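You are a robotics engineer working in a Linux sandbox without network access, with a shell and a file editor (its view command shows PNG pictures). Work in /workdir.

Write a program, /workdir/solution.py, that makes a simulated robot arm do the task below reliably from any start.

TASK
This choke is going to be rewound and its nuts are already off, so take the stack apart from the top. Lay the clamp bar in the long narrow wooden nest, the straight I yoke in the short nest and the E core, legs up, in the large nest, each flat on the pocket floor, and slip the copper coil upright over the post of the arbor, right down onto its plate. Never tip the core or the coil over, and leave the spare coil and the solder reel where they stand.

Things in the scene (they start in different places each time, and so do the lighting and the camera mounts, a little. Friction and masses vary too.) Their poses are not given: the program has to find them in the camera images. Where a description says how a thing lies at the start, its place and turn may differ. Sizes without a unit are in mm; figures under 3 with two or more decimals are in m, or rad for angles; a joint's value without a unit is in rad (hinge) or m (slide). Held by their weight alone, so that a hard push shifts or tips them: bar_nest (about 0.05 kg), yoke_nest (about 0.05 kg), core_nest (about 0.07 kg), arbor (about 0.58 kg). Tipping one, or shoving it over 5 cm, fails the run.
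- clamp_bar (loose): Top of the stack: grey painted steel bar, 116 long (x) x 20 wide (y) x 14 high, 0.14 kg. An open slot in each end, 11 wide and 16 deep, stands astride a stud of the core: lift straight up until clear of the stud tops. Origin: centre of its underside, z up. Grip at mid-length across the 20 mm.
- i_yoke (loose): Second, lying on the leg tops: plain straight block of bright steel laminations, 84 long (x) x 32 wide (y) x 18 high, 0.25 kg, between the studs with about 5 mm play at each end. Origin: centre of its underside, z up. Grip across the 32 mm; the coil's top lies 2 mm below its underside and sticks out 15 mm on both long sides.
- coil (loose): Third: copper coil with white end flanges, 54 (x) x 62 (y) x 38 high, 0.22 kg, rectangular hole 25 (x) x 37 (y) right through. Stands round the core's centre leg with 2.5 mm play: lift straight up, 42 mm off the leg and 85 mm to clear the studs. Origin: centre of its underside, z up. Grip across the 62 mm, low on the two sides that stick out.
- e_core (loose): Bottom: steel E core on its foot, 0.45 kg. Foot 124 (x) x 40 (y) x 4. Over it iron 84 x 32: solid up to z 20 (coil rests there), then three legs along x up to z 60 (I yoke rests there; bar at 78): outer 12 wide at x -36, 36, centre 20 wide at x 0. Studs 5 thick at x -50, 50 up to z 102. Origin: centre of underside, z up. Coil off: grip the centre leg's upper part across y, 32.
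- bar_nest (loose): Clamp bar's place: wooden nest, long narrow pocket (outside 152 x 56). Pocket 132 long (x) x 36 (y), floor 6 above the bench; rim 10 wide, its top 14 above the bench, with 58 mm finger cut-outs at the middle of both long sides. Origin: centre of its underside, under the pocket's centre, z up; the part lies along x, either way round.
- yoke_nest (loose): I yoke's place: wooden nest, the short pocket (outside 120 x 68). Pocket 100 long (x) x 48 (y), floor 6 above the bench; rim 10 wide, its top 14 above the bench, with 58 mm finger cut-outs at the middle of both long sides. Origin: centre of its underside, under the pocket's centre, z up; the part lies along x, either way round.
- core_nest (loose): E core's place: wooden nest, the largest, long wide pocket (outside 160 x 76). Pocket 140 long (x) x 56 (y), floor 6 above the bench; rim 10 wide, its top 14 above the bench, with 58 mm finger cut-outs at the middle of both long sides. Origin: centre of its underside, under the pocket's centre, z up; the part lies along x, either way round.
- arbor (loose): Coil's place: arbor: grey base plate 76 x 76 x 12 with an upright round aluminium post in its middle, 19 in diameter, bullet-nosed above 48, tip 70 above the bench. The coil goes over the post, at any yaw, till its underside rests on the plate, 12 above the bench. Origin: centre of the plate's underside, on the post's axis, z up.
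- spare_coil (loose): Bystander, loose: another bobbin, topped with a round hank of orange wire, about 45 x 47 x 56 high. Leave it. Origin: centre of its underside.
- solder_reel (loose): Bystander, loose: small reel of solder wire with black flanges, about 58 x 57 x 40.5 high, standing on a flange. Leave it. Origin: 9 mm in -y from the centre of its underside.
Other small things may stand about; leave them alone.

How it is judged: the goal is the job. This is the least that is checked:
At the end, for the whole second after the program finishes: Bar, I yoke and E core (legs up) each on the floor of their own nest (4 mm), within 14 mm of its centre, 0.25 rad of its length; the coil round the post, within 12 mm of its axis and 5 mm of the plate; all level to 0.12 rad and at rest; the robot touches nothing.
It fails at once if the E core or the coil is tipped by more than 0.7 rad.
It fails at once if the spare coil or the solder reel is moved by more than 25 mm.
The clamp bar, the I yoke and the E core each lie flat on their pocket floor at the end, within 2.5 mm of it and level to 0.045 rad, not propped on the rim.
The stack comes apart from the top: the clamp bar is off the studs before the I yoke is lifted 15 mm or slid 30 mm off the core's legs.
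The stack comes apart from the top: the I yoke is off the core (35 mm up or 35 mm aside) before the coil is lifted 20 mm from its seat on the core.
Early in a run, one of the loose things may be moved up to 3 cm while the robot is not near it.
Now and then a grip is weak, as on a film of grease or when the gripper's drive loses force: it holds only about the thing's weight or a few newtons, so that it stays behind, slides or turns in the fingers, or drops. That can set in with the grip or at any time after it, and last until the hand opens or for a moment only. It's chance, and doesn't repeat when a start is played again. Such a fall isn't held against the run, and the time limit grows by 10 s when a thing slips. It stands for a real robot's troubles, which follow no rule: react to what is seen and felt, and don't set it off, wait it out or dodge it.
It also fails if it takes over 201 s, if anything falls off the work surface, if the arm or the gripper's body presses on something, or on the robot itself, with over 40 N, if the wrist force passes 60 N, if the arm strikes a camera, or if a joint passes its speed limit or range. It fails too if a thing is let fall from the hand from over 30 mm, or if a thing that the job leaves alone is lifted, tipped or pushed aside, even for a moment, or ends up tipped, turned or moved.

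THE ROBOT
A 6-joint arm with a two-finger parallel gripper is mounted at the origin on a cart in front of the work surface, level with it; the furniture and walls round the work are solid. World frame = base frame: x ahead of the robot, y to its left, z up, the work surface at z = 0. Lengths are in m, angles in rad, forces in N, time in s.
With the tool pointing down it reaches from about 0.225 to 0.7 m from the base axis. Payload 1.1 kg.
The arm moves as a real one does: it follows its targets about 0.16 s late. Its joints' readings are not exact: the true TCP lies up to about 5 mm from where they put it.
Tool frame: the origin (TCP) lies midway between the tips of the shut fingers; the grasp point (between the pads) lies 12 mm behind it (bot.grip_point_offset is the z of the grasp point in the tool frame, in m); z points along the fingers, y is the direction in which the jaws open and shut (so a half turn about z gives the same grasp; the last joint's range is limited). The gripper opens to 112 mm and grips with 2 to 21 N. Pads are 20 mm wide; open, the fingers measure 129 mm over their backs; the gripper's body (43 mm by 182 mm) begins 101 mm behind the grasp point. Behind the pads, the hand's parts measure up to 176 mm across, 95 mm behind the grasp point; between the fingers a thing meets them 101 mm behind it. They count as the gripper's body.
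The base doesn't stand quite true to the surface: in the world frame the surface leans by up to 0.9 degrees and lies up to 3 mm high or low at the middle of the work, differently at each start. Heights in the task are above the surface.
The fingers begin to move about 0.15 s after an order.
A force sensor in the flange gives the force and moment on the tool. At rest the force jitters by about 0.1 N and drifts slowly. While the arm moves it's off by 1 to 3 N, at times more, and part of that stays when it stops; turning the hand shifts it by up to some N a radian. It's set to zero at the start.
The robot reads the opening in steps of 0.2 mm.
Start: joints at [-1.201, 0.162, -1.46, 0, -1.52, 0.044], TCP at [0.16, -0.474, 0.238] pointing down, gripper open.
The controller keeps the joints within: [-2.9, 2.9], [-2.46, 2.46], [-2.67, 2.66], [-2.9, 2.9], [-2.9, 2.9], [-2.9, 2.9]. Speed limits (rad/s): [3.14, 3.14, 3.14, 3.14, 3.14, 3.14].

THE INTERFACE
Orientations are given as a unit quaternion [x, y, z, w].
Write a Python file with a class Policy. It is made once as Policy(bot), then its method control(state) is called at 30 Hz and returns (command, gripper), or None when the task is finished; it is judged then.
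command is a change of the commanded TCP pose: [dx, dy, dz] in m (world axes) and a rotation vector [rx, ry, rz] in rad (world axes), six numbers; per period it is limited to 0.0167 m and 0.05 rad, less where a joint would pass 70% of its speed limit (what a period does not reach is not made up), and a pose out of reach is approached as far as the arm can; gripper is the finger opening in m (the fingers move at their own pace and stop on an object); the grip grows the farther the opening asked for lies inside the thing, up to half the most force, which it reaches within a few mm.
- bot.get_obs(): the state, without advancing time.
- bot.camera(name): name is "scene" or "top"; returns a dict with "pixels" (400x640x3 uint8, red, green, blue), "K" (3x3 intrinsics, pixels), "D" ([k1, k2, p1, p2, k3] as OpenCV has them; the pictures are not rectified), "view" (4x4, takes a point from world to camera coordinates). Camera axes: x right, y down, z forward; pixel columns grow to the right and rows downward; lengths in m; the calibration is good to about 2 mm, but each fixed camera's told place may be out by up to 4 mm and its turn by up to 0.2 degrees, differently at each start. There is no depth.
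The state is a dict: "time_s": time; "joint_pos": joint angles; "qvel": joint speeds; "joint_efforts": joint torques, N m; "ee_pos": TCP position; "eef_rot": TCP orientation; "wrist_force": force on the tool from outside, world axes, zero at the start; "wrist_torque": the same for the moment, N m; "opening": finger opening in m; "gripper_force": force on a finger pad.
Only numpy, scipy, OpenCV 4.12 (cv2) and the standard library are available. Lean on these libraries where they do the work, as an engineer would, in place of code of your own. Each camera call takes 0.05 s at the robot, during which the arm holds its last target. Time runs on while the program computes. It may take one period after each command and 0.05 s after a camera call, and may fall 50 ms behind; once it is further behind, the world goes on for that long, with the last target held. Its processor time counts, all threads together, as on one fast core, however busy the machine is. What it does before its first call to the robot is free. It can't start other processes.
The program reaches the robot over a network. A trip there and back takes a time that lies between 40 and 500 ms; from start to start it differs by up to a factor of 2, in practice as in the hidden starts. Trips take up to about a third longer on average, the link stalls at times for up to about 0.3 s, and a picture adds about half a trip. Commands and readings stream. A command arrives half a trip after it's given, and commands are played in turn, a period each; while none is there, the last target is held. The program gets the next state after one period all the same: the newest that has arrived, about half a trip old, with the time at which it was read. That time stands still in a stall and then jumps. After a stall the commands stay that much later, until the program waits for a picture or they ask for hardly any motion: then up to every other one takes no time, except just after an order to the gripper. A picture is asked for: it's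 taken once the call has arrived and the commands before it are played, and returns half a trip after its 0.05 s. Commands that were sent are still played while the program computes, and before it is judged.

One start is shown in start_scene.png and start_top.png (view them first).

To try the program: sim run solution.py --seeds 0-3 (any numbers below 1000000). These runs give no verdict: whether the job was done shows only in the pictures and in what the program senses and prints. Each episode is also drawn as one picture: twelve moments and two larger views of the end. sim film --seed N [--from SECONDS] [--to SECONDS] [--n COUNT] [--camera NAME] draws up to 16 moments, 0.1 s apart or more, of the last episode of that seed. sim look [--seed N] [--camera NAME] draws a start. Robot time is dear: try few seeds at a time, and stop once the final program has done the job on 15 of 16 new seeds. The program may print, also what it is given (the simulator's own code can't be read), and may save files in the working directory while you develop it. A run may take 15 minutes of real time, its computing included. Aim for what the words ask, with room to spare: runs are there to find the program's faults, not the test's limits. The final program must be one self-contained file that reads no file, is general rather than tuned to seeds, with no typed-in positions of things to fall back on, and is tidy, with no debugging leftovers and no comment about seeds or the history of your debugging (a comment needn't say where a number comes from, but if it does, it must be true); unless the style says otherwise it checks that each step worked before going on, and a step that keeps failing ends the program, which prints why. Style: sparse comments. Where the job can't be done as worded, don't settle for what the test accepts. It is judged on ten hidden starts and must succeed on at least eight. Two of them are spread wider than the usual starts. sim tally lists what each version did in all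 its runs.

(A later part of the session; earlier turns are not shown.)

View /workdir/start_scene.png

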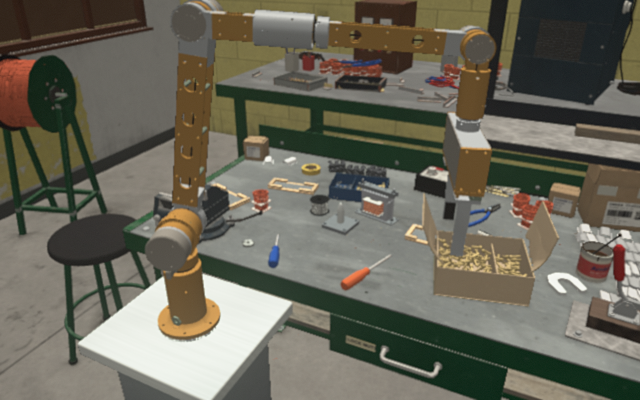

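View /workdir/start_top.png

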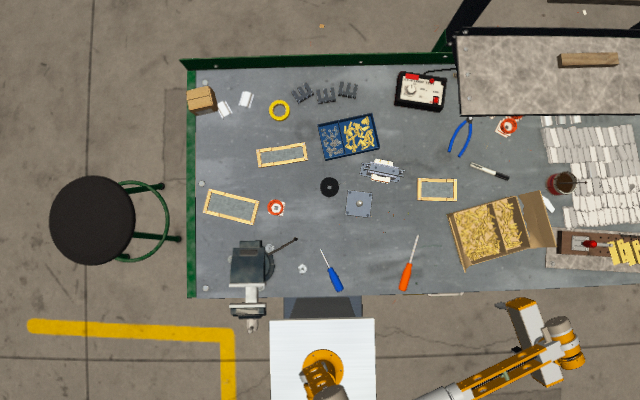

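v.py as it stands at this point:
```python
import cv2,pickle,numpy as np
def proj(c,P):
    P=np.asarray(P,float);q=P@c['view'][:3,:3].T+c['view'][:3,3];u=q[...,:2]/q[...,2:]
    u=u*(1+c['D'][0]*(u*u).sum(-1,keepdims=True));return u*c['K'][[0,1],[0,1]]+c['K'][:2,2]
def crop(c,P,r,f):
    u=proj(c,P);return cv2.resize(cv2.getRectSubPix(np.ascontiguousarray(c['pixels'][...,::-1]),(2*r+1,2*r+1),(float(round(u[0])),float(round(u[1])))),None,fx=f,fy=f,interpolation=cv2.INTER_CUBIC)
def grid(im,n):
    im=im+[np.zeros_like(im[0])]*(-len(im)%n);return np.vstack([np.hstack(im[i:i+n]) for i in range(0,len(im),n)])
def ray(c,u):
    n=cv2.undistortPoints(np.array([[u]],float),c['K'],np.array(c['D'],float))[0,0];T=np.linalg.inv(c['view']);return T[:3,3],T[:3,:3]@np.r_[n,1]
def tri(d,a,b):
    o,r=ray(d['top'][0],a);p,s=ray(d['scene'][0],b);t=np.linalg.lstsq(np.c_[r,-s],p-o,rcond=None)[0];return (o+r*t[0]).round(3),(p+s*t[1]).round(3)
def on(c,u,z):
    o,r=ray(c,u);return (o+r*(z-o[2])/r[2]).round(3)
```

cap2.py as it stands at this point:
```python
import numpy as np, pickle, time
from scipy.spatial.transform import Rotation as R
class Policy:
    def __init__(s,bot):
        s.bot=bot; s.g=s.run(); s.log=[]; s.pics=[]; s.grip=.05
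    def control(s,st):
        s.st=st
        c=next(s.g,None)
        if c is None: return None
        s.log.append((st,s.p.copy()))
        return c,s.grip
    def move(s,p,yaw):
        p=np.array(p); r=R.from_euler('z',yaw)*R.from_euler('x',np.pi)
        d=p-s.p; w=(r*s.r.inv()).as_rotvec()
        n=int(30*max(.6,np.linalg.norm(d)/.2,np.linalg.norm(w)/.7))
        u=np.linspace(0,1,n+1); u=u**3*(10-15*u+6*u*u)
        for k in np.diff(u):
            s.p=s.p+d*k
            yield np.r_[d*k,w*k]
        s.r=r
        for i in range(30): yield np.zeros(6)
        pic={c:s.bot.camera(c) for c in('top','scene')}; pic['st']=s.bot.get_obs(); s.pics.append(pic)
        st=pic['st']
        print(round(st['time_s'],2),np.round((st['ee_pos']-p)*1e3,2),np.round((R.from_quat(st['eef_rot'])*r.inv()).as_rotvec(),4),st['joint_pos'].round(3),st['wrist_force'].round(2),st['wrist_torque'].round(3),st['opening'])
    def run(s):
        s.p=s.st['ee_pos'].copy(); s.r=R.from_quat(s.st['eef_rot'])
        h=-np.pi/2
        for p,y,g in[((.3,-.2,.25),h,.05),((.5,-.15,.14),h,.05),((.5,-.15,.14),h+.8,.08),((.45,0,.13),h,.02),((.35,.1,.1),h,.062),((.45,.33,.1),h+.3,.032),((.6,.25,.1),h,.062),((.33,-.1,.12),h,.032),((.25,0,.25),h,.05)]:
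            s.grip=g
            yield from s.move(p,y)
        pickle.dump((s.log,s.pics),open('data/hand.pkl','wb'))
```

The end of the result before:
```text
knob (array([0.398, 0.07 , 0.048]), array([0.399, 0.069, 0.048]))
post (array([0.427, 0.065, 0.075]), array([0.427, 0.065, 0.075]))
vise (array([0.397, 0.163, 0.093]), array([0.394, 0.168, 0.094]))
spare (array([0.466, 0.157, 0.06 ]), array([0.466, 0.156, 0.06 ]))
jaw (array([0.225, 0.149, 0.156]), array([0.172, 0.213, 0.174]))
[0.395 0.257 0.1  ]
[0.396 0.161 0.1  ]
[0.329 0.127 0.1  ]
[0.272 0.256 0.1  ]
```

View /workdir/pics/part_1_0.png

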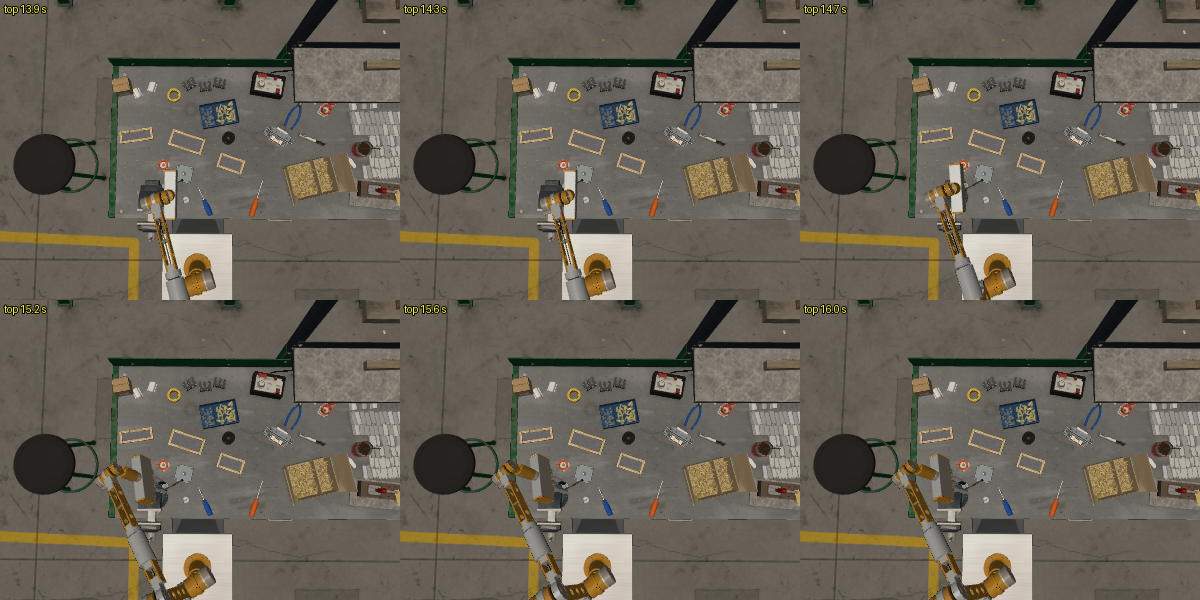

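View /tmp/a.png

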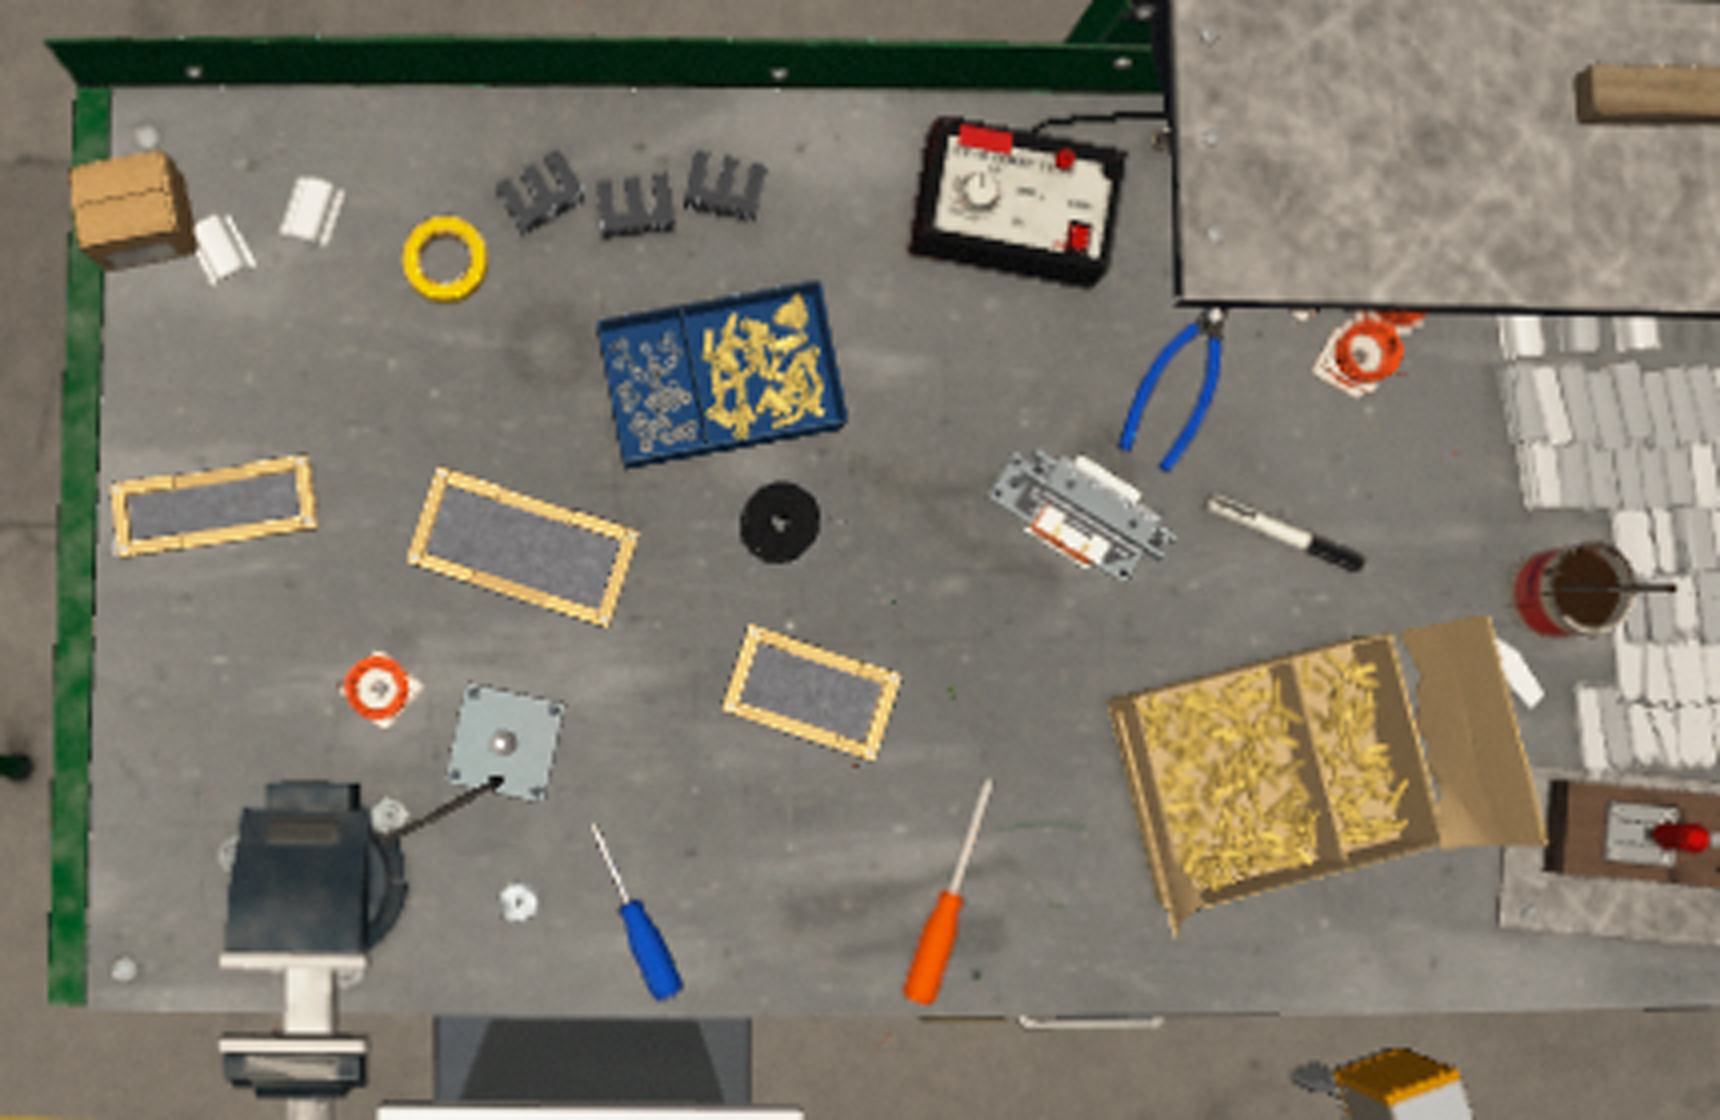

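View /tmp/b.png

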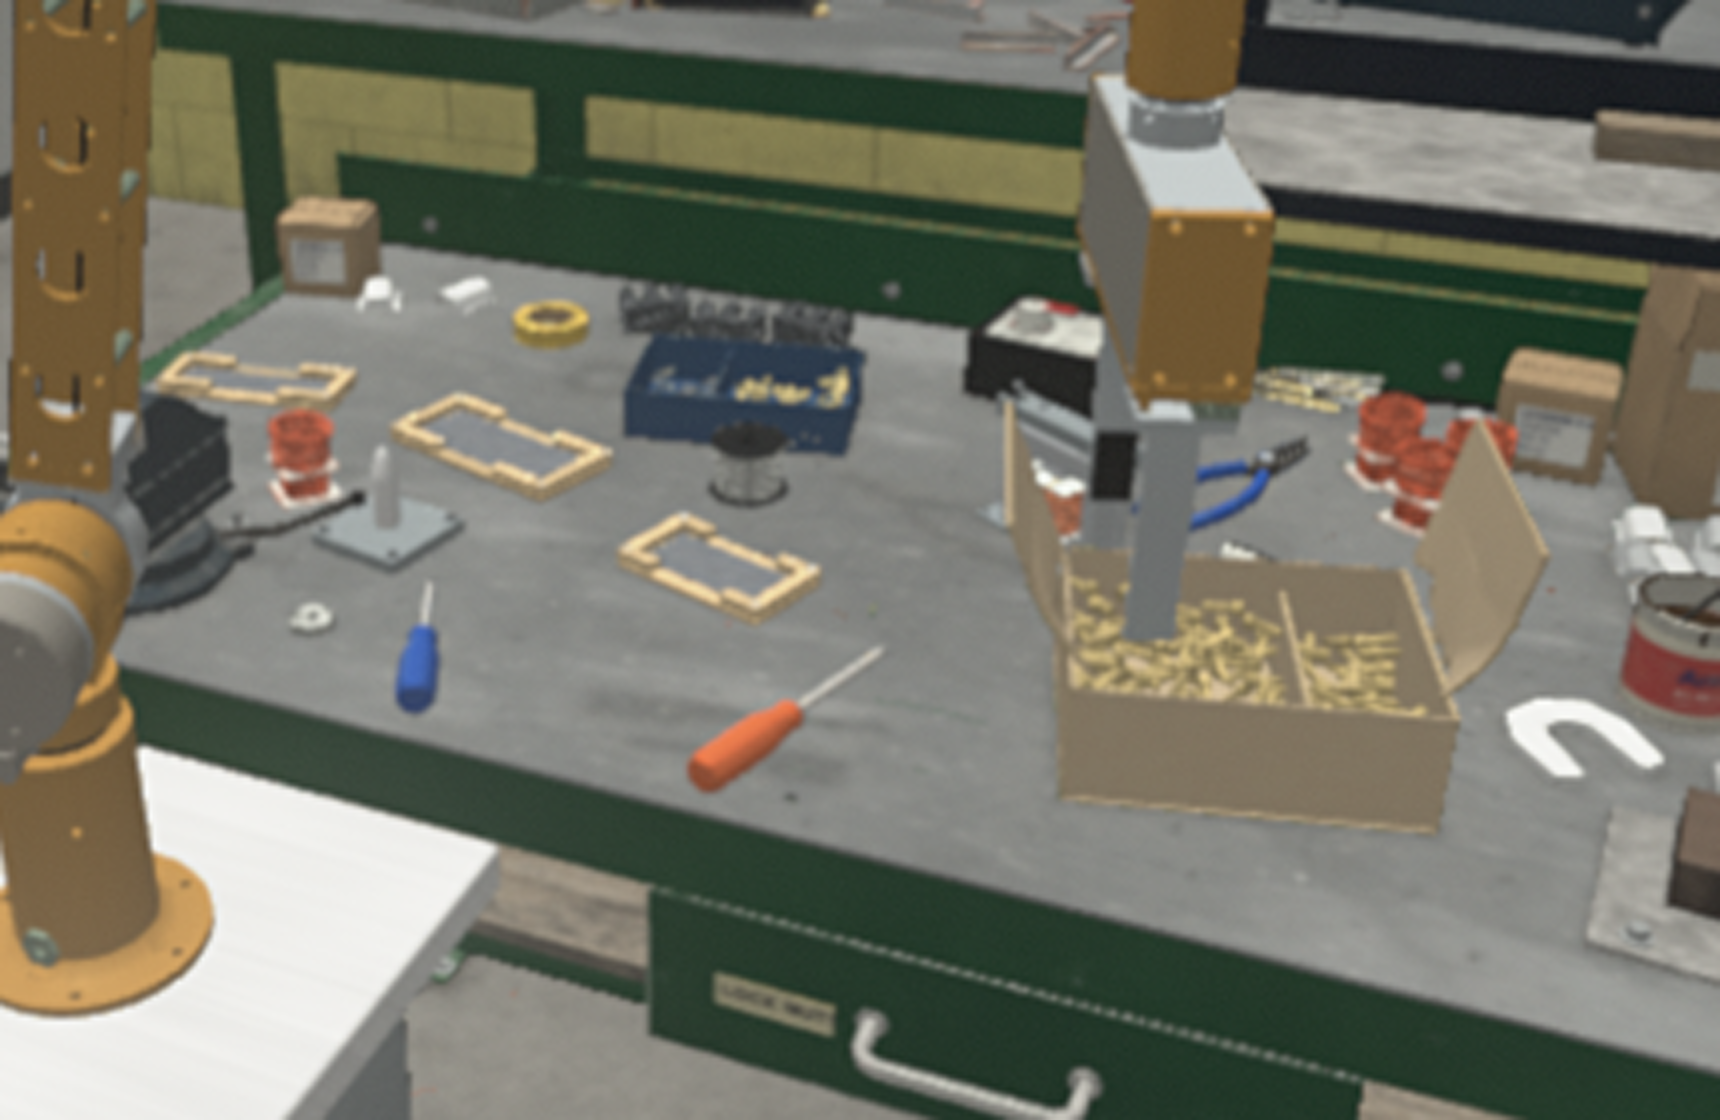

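```bash
cd /workdir; python3 - <<'E'
s=open('cap2.py').read()
a=s.index("        for p,y,g in[")
s=s[:a]+'''        for p,y,g in[((.35,-.2,.25),h,.05),((.58,-.2,.14),h,.05),((.55,-.15,.14),h+.8,.08),((.5,0,.13),h,.02),((.47,.08,.1),h,.062),((.52,.33,.1),h+.3,.032),((.63,.2,.1),h,.062),((.42,-.12,.12),h,.032),((.25,0,.25),h,.05)]:
            s.grip=g
            yield from s.move(p,y)
        s.grip=0
        yield from s.move((.35,-.07,.015),h)
        f0=s.st['wrist_force'].copy()
        while s.st['wrist_force'][2]-f0[2]<10 and s.p[2]>-.015:
            s.p=s.p+[0,0,-.004/30]; yield np.r_[0,0,-.004/30,0,0,0]
        for i in range(20): yield np.zeros(6)
        yield from s.move((.35,-.07,.05),h)
        pickle.dump((s.log,s.pics),open('data/hand.pkl','wb'))
'''
open('cap2.py','w').write(s)
E
sim run cap2.py --seeds 0; mv data/hand.pkl data/hand0.pkl
python3 -c "
from v import *
log,pics=pickle.load(open('data/hand0.pkl','rb'))
for c in('top','scene'): cv2.imwrite(f'/tmp/{c}.png',grid([crop(p[c],p['st']['ee_pos']+[0,0,.1],65,4) for p in pics[:9]],3))
d=pickle.load(open('data/s0.pkl','rb'))
for c in('top','scene'): print((d[c][0]['pixels']*1.-d[c][1]['pixels']).std())
for st,p in log[-210:-40:4]:print(round(st['time_s'],2),(p[2]*1e3).round(2),(st['ee_pos']*1e3).round(2),st['wrist_force'].round(2),st['gripper_force'])
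"
```

View /tmp/top.png

View /tmp/scene.png

```text
seed 0: ran (37.08 s, 0.07 s of it while the program computed)
  peaks (forces smoothed over 0.04 s; joint_speed as a share of its limit): {'wrist_N': 19.34, 'joint_speed': 0.54}
  printed:
    3.22 [-1.71 -1.32  0.11] [-0.0023  0.0028 -0.0022] [-0.467 -0.094 -1.697 -0.003 -1.54   1.106] [ 3.1  -0.91 -0.73] [-0.027 -0.11  -0.001] 0.050032
    6.16 [-1.76 -1.41  0.12] [-0.0023  0.0028 -0.0024] [-0.298  0.493 -1.262 -0.003 -1.389  1.276] [ 2.58 -1.14 -0.45] [-0.029 -0.085 -0.005] 0.050032
    8.97 [-1.73 -1.31  0.15] [-0.0036  0.0002 -0.0022] [-0.229  0.376 -1.422 -0.004 -1.343  0.545] [-4.59 -0.15 -0.24] [-0.002  0.148  0.025] 0.08000399999999999
    11.79 [-1.69 -1.34  0.24] [-0.0023  0.0025 -0.0023] [ 0.043  0.208 -1.658 -0.002 -1.279  1.616] [ 3.01 -1.09 -1.09] [-0.031 -0.09   0.006] 0.020059999999999998
    14.07 [-1.76 -1.28  0.14] [-0.0023  0.0028 -0.0021] [ 0.214  0.175 -1.768 -0.002 -1.201  1.787] [ 2.71 -1.38 -0.16] [-0.034 -0.1   -0.004] 0.062068
    17.05 [-1.74 -1.4   0.12] [-0.003   0.002  -0.0024] [ 6.020e-01  5.220e-01 -1.314e+00 -1.000e-03 -1.310e+00  1.875e+00] [-0.    0.2  -0.53] [0.003 0.002 0.006] 0.032096
    19.57 [-1.75 -1.43  0.12] [-0.002   0.0029 -0.0026] [ 3.400e-01  6.440e-01 -1.131e+00 -1.000e-03 -1.370e+00  1.914e+00] [ 3.16 -0.95 -0.37] [-0.029 -0.099  0.007] 0.062068
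    23.14 [-1.51 -1.56  0.02] [-0.0025  0.0019 -0.0026] [-0.23   0.057 -1.851 -0.003 -1.235  1.344] [ 3.28 -0.68 -0.55] [-0.018 -0.107  0.006] 0.032096
    26.02 [-1.74 -1.35  0.1 ] [-0.0023  0.0027 -0.0023] [ 8.600e-02 -5.150e-01 -2.008e+00 -2.000e-03 -1.652e+00  1.659e+00] [ 3.11 -1.19  0.05] [-0.022 -0.119  0.012] 0.050032
    29.09 [-1.65 -1.47  0.17] [-0.0024  0.0025 -0.0024] [-0.138 -0.011 -2.19  -0.003 -0.965  1.437] [ 3.17 -0.7  -0.33] [-0.006 -0.109  0.002] 0.000472
    35.61 [-1.75 -1.38  0.13] [-0.0023  0.0028 -0.0023] [-0.138 -0.07  -2.152 -0.003 -1.062  1.437] [ 3.03 -1.09 -0.43] [-0.026 -0.102 -0.003] 0.000472
seed 0 drawn, picture: /workdir/pics/film_20_0.png
1 run
1.9614182227919812
1.061748835458704
27.15 17.16 [317.88 -48.34  95.  ] [ 3.97 -1.48 -0.97] 0.0
27.28 15.0 [323.14 -54.    78.72] [ 3.71 -1.19 -0.65] 0.0
27.41 15.0 [329.91 -57.27  62.96] [ 2.56 -1.19  0.62] 0.0
27.55 15.0 [341.76 -65.07  37.57] [ 3.57 -0.37 -1.63] 0.0
27.68 15.0 [346.47 -70.28  22.95] [ 2.92 -0.74 -0.86] 0.0
27.82 15.0 [348.01 -71.62  16.81] [ 2.68 -1.   -0.1 ] 0.0
27.93 15.0 [348.41 -71.54  15.73] [ 2.15 -1.01  0.1 ] 0.0
28.08 15.0 [348.66 -70.57  15.41] [ 3.11 -1.13  0.09] 0.0
28.2 15.0 [348.61 -70.55  15.32] [ 2.51 -1.04 -0.54] 0.0
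29.12 14.73 [348.36 -71.47  15.18] [ 3.32 -0.65 -0.12] 0.0
29.26 14.2 [348.35 -71.48  15.17] [ 3.1  -0.55 -0.32] 0.0
29.38 13.67 [348.36 -71.48  15.17] [ 3.31 -0.94 -0.39] 0.0
29.53 13.13 [348.35 -71.48  14.94] [ 2.86 -0.46 -0.55] 0.0
29.67 12.6 [348.63 -71.52  14.56] [ 3.12 -0.83 -0.67] 0.0
29.8 12.07 [348.44 -71.49  13.9 ] [ 2.91 -0.47 -0.15] 0.0
29.93 11.53 [348.33 -71.47  13.31] [ 3.02 -0.48 -0.34] 0.0
30.07 11.0 [348.27 -71.46  12.7 ] [ 3.16 -1.01 -0.07] 0.0
30.15 10.47 [348.25 -71.46  12.36] [ 2.95 -0.91  0.28] 0.0
30.33 9.93 [348.24 -71.46  11.61] [ 3.09 -0.89  0.23] 0.0
30.46 9.4 [348.22 -71.45  11.34] [ 3.42 -0.91  0.13] 0.0
30.6 8.87 [348.26 -71.46  11.13] [ 3.57 -1.08  0.27] 0.0
30.73 8.33 [348.25 -71.45  10.66] [ 3.16 -0.79  0.33] 0.0
30.86 7.8 [348.23 -71.45  10.17] [ 3.2  -0.82  0.48] 0.0
30.99 7.27 [348.23 -71.45   9.64] [ 3.1 -1.1  0.6] 0.0
31.13 6.73 [348.24 -71.45   9.07] [ 3.09 -1.21  0.41] 0.0
31.27 6.2 [348.23 -71.45   8.54] [ 3.54 -1.06 -0.17] 0.0
31.4 5.67 [348.23 -71.45   8.01] [ 3.3  -1.09  0.13] 0.0
31.53 5.13 [348.24 -71.45   7.47] [ 3.26 -0.95  0.26] 0.0
31.66 4.6 [348.24 -71.45   6.97] [ 3.01 -0.99  0.1 ] 0.0
31.79 4.07 [348.23 -71.45   6.44] [ 3.01 -0.94  0.22] 0.0
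31.93 3.53 [348.24 -71.45   5.88] [ 3.19 -1.07  0.08] 0.0
32.07 3.0 [348.23 -71.45   5.34] [ 3.26 -0.89  0.23] 0.0
32.2 2.47 [348.23 -71.45   5.13] [ 3.19 -0.97  1.97] 0.8975298498183548
32.33 1.93 [348.23 -71.45   5.09] [ 3.06 -0.78  3.92] 1.806057437288473
32.46 1.4 [348.25 -71.46   5.05] [ 2.12 -0.43  6.85] 3.2967308721072186
32.58 0.87 [348.25 -71.46   5.03] [ 1.43 -0.19  8.91] 4.416222513011689
32.72 0.73 [348.26 -71.46   5.01] [ 0.39 -0.15 11.2 ] 5.56075661588693
32.87 0.73 [348.26 -71.46   4.98] [-0.39  0.14 14.06] 6.8504490351188
33.0 0.73 [348.27 -71.46   4.96] [-1.52  0.34 16.53] 8.005483652668772
33.13 0.73 [348.27 -71.46   4.95] [-2.16  0.69 18.23] 9.000520598783623
33.25 0.73 [348.27 -71.45   4.94] [-2.54  0.7  18.84] 9.186221440129874
33.4 2.48 [348.27 -71.46   4.94] [-2.54  0.72 18.72] 9.222973330056057
33.52 15.44 [348.27 -71.46   4.94] [-2.55  0.58 18.64] 9.233220407536464
```

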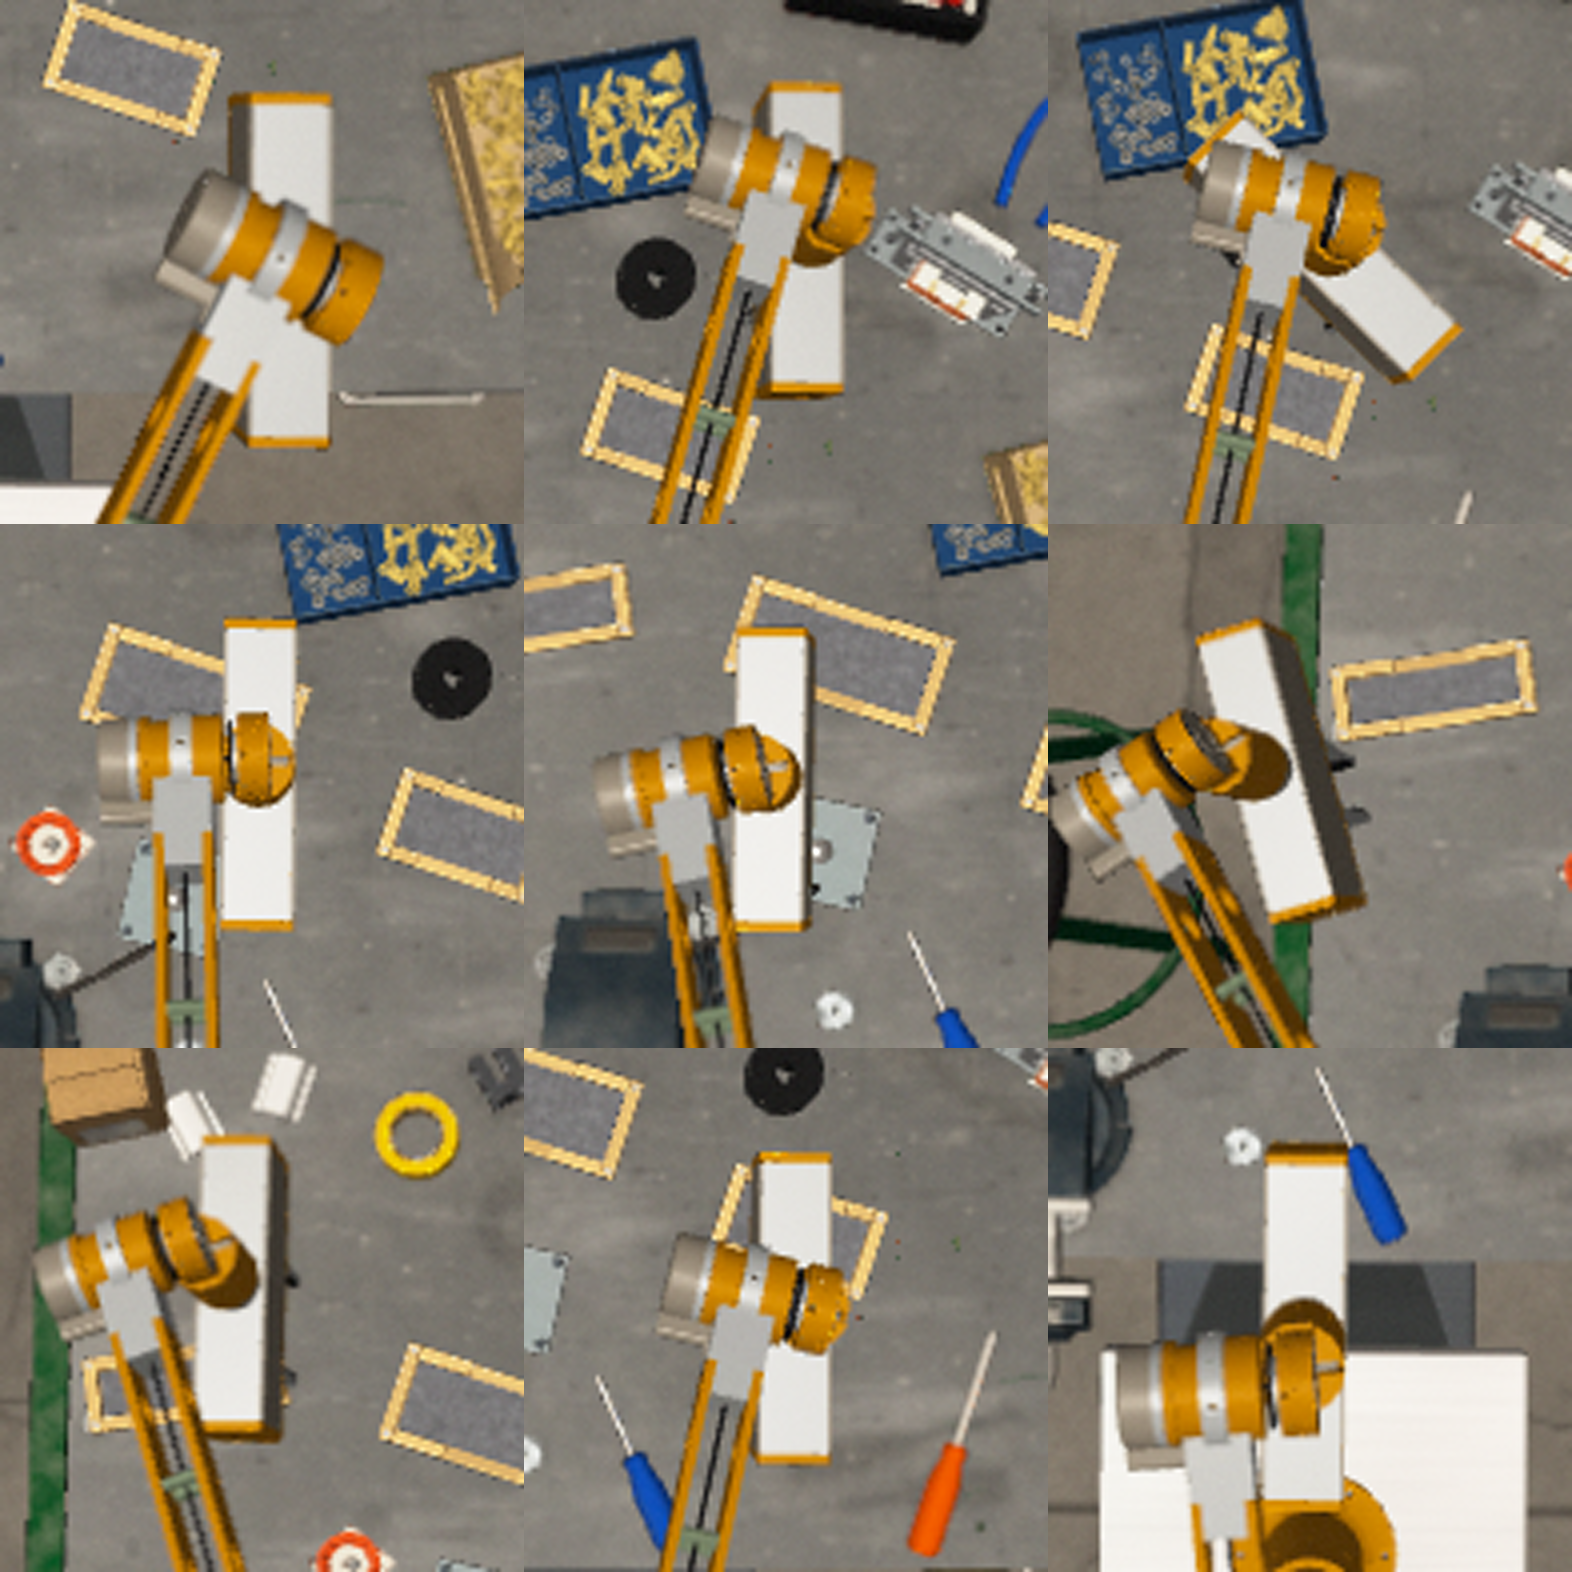

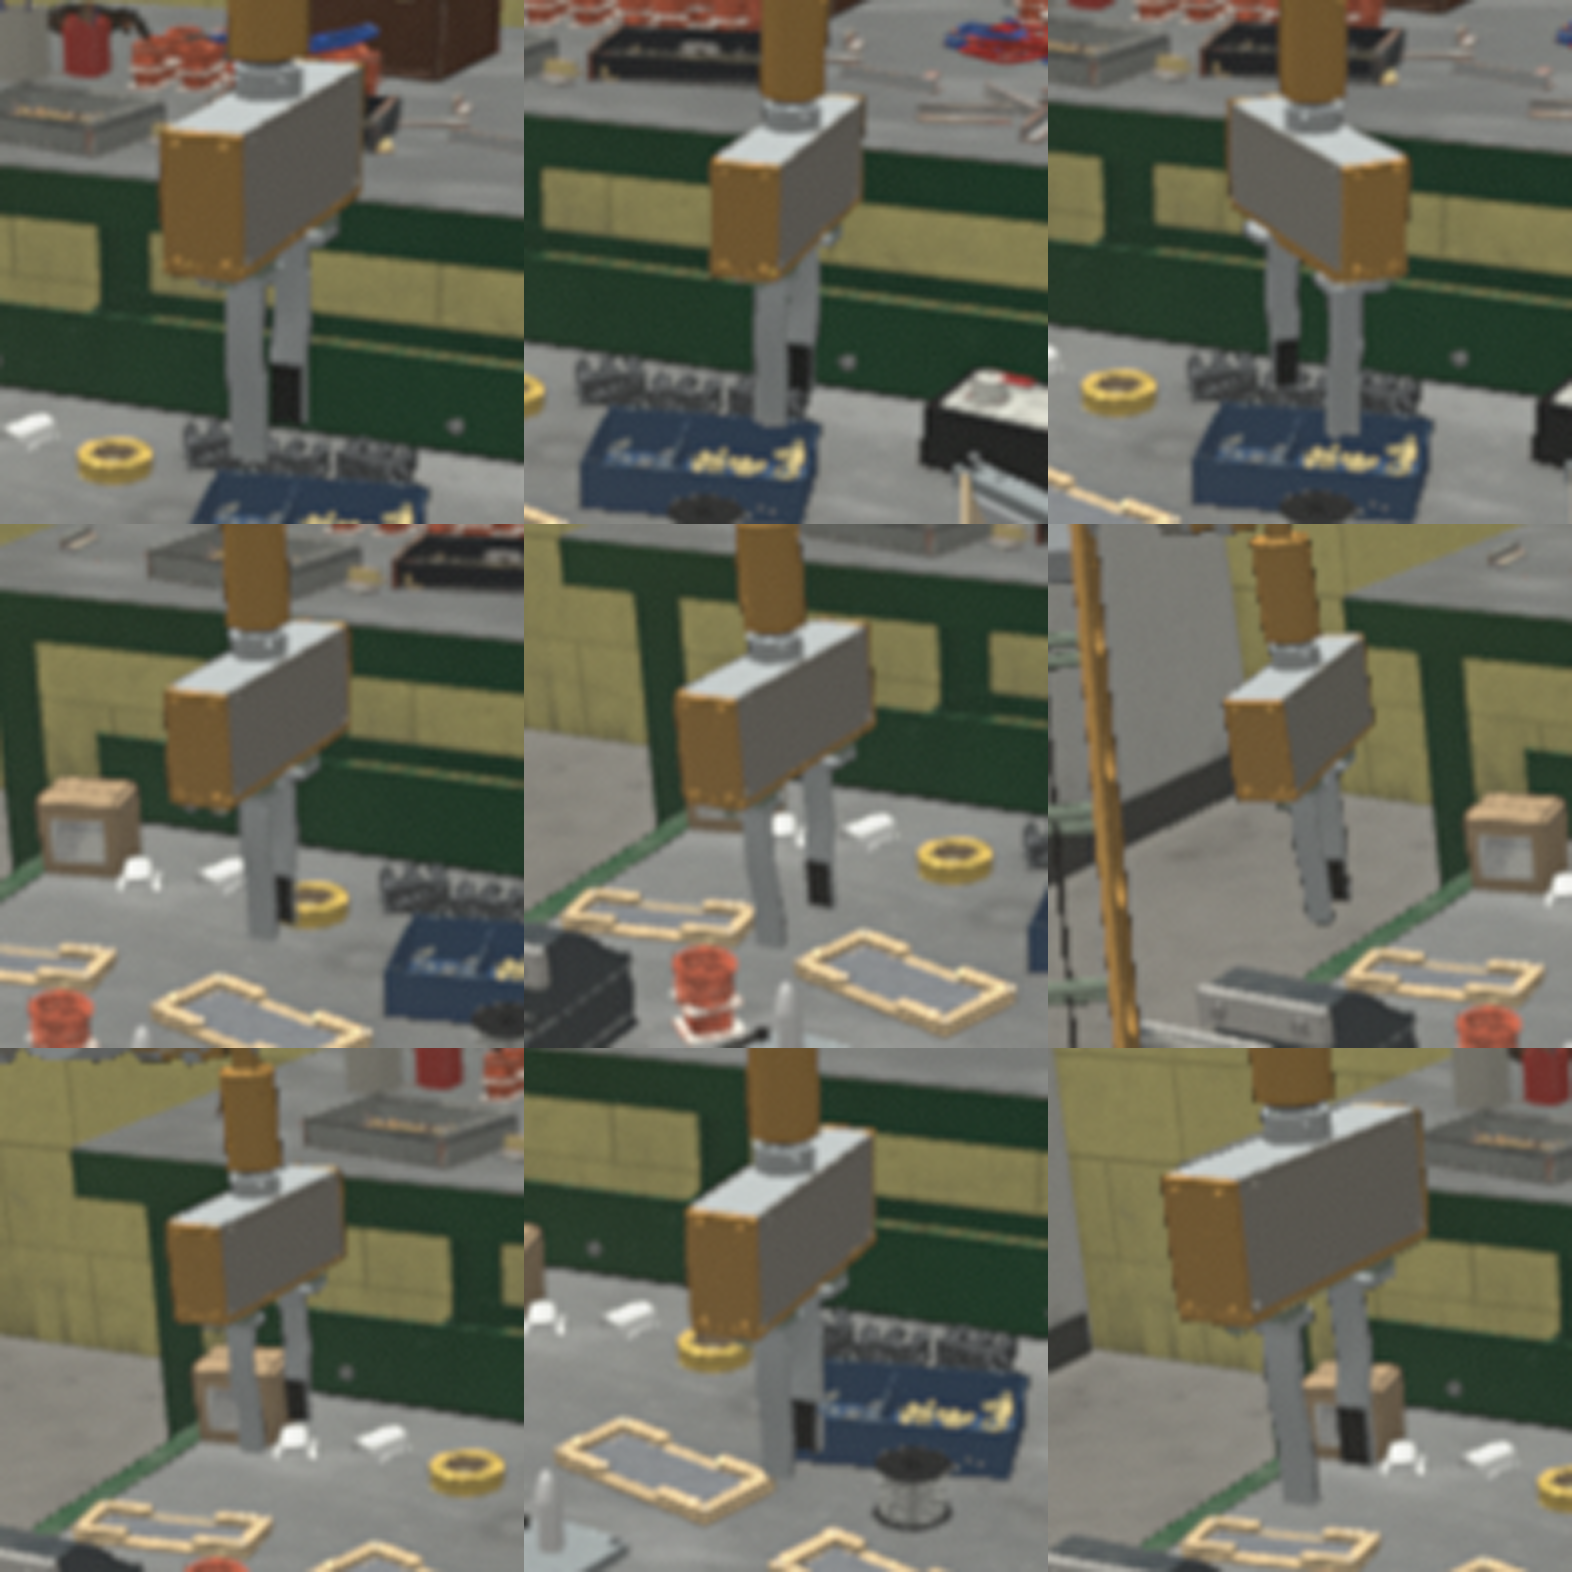

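```bash
cd /workdir; cat > g.py <<'E'
from v import *
from scipy.optimize import least_squares
from scipy.spatial.transform import Rotation as R
log,pics=pickle.load(open('data/hand0.pkl','rb'))
q=np.array([s['joint_pos'] for s,_ in log]);p=np.array([s['ee_pos'] for s,_ in log])
r=p[:,0]*np.cos(q[:,0])+p[:,1]*np.sin(q[:,0]);l=-p[:,0]*np.sin(q[:,0])+p[:,1]*np.cos(q[:,0])
a=q[:,1];b=a-q[:,2];c=b-q[:,4]
print(l.mean(),l.std(),c.mean())
A=np.c_[np.ones(len(a)),np.sin(a),np.cos(a),np.sin(b),np.cos(b),np.sin(c)]
for y in r,p[:,2]:
    x=np.linalg.lstsq(A,y,rcond=None);print(x[0].round(4),x[1])
d={'top':[pics[3]['top']],'scene':[pics[3]['scene']]}
P=pics[3]['st']['ee_pos'];print(P)
ut=np.round(proj(d['top'][0],P+[0,0,.1]))-65;us=np.round(proj(d['scene'][0],P+[0,0,.1]))-65
f=lambda a,b:tri(d,ut+(np.array(a)-[0,524]+.5)/4-.5,us+(np.array(b)-[0,524]+.5)/4-.5)
print(f((292,929),(228,695)),f((222,929),(167,692)),f((296,620),(347,623)))
print(on(d['scene'][0],us+np.array([228,805-524])/4-.5,.13+.113))
d=pickle.load(open('data/s0.pkl','rb'))
f=lambda a,b:tri(d,(170+a[0]/4-.5,40+a[1]/4-.5),(170+b[0]/4-.5,90+b[1]/4-.5))
print('flap',f((1110,700),(1008,400)),'blue',f((845,425),(858,400)))
for z in(.1,.2,.3,.4):print(on(d['top'][0],(170+1178/4,40+300/4),z),proj(d['scene'][0],on(d['top'][0],(170+1178/4,40+300/4),z)))
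E
python3 g.py; python3 -c "
from v import *
im=[]
for i in range(12):
  d=pickle.load(open(f'data/s{i}.pkl','rb'));t=d['top'][0];w=t['pixels'].min(2).astype('f4');w[:130]=0;w[230:]=0;w[:,:330]=0;w[:,460:]=0
  u=cv2.minMaxLoc(cv2.GaussianBlur(w**3,(0,0),9))[3]
  im.append(crop(t,on(t,u,.05),30,8))
cv2.imwrite('/tmp/a.png',grid(im,4))"
```

View /tmp/a.png

```text
-0.022677217799017418 0.00037151905100231 3.14365425077624
[ 1.000e-04  3.835e-01  0.000e+00  4.383e-01 -1.000e-04  3.155e-01] [5.41138203e-08]
[-1.183e-01 -0.000e+00  3.835e-01  5.000e-04  4.382e-01 -4.000e-04] [1.41105811e-06]
[ 0.49830707 -0.00134186  0.13023933]
(array([ 0.411, -0.02 ,  0.321]), array([ 0.414, -0.025,  0.321])) (array([0.411, 0.021, 0.319]), array([0.413, 0.017, 0.319])) (array([ 0.592, -0.021,  0.319]), array([ 0.592, -0.023,  0.319]))
[ 0.43  -0.011  0.243]
flap (array([ 0.457, -0.348,  0.163]), array([ 0.458, -0.353,  0.164])) blue (array([ 0.662, -0.186,  0.045]), array([ 0.667, -0.198,  0.047]))
[ 0.744 -0.422  0.1  ] [468.22583131 173.61486898]
[ 0.72 -0.39  0.2 ] [458.40448138 141.82872322]
[ 0.696 -0.359  0.3  ] [448.17815074 107.69100638]
[ 0.672 -0.328  0.4  ] [437.10240048  70.90730579]
```

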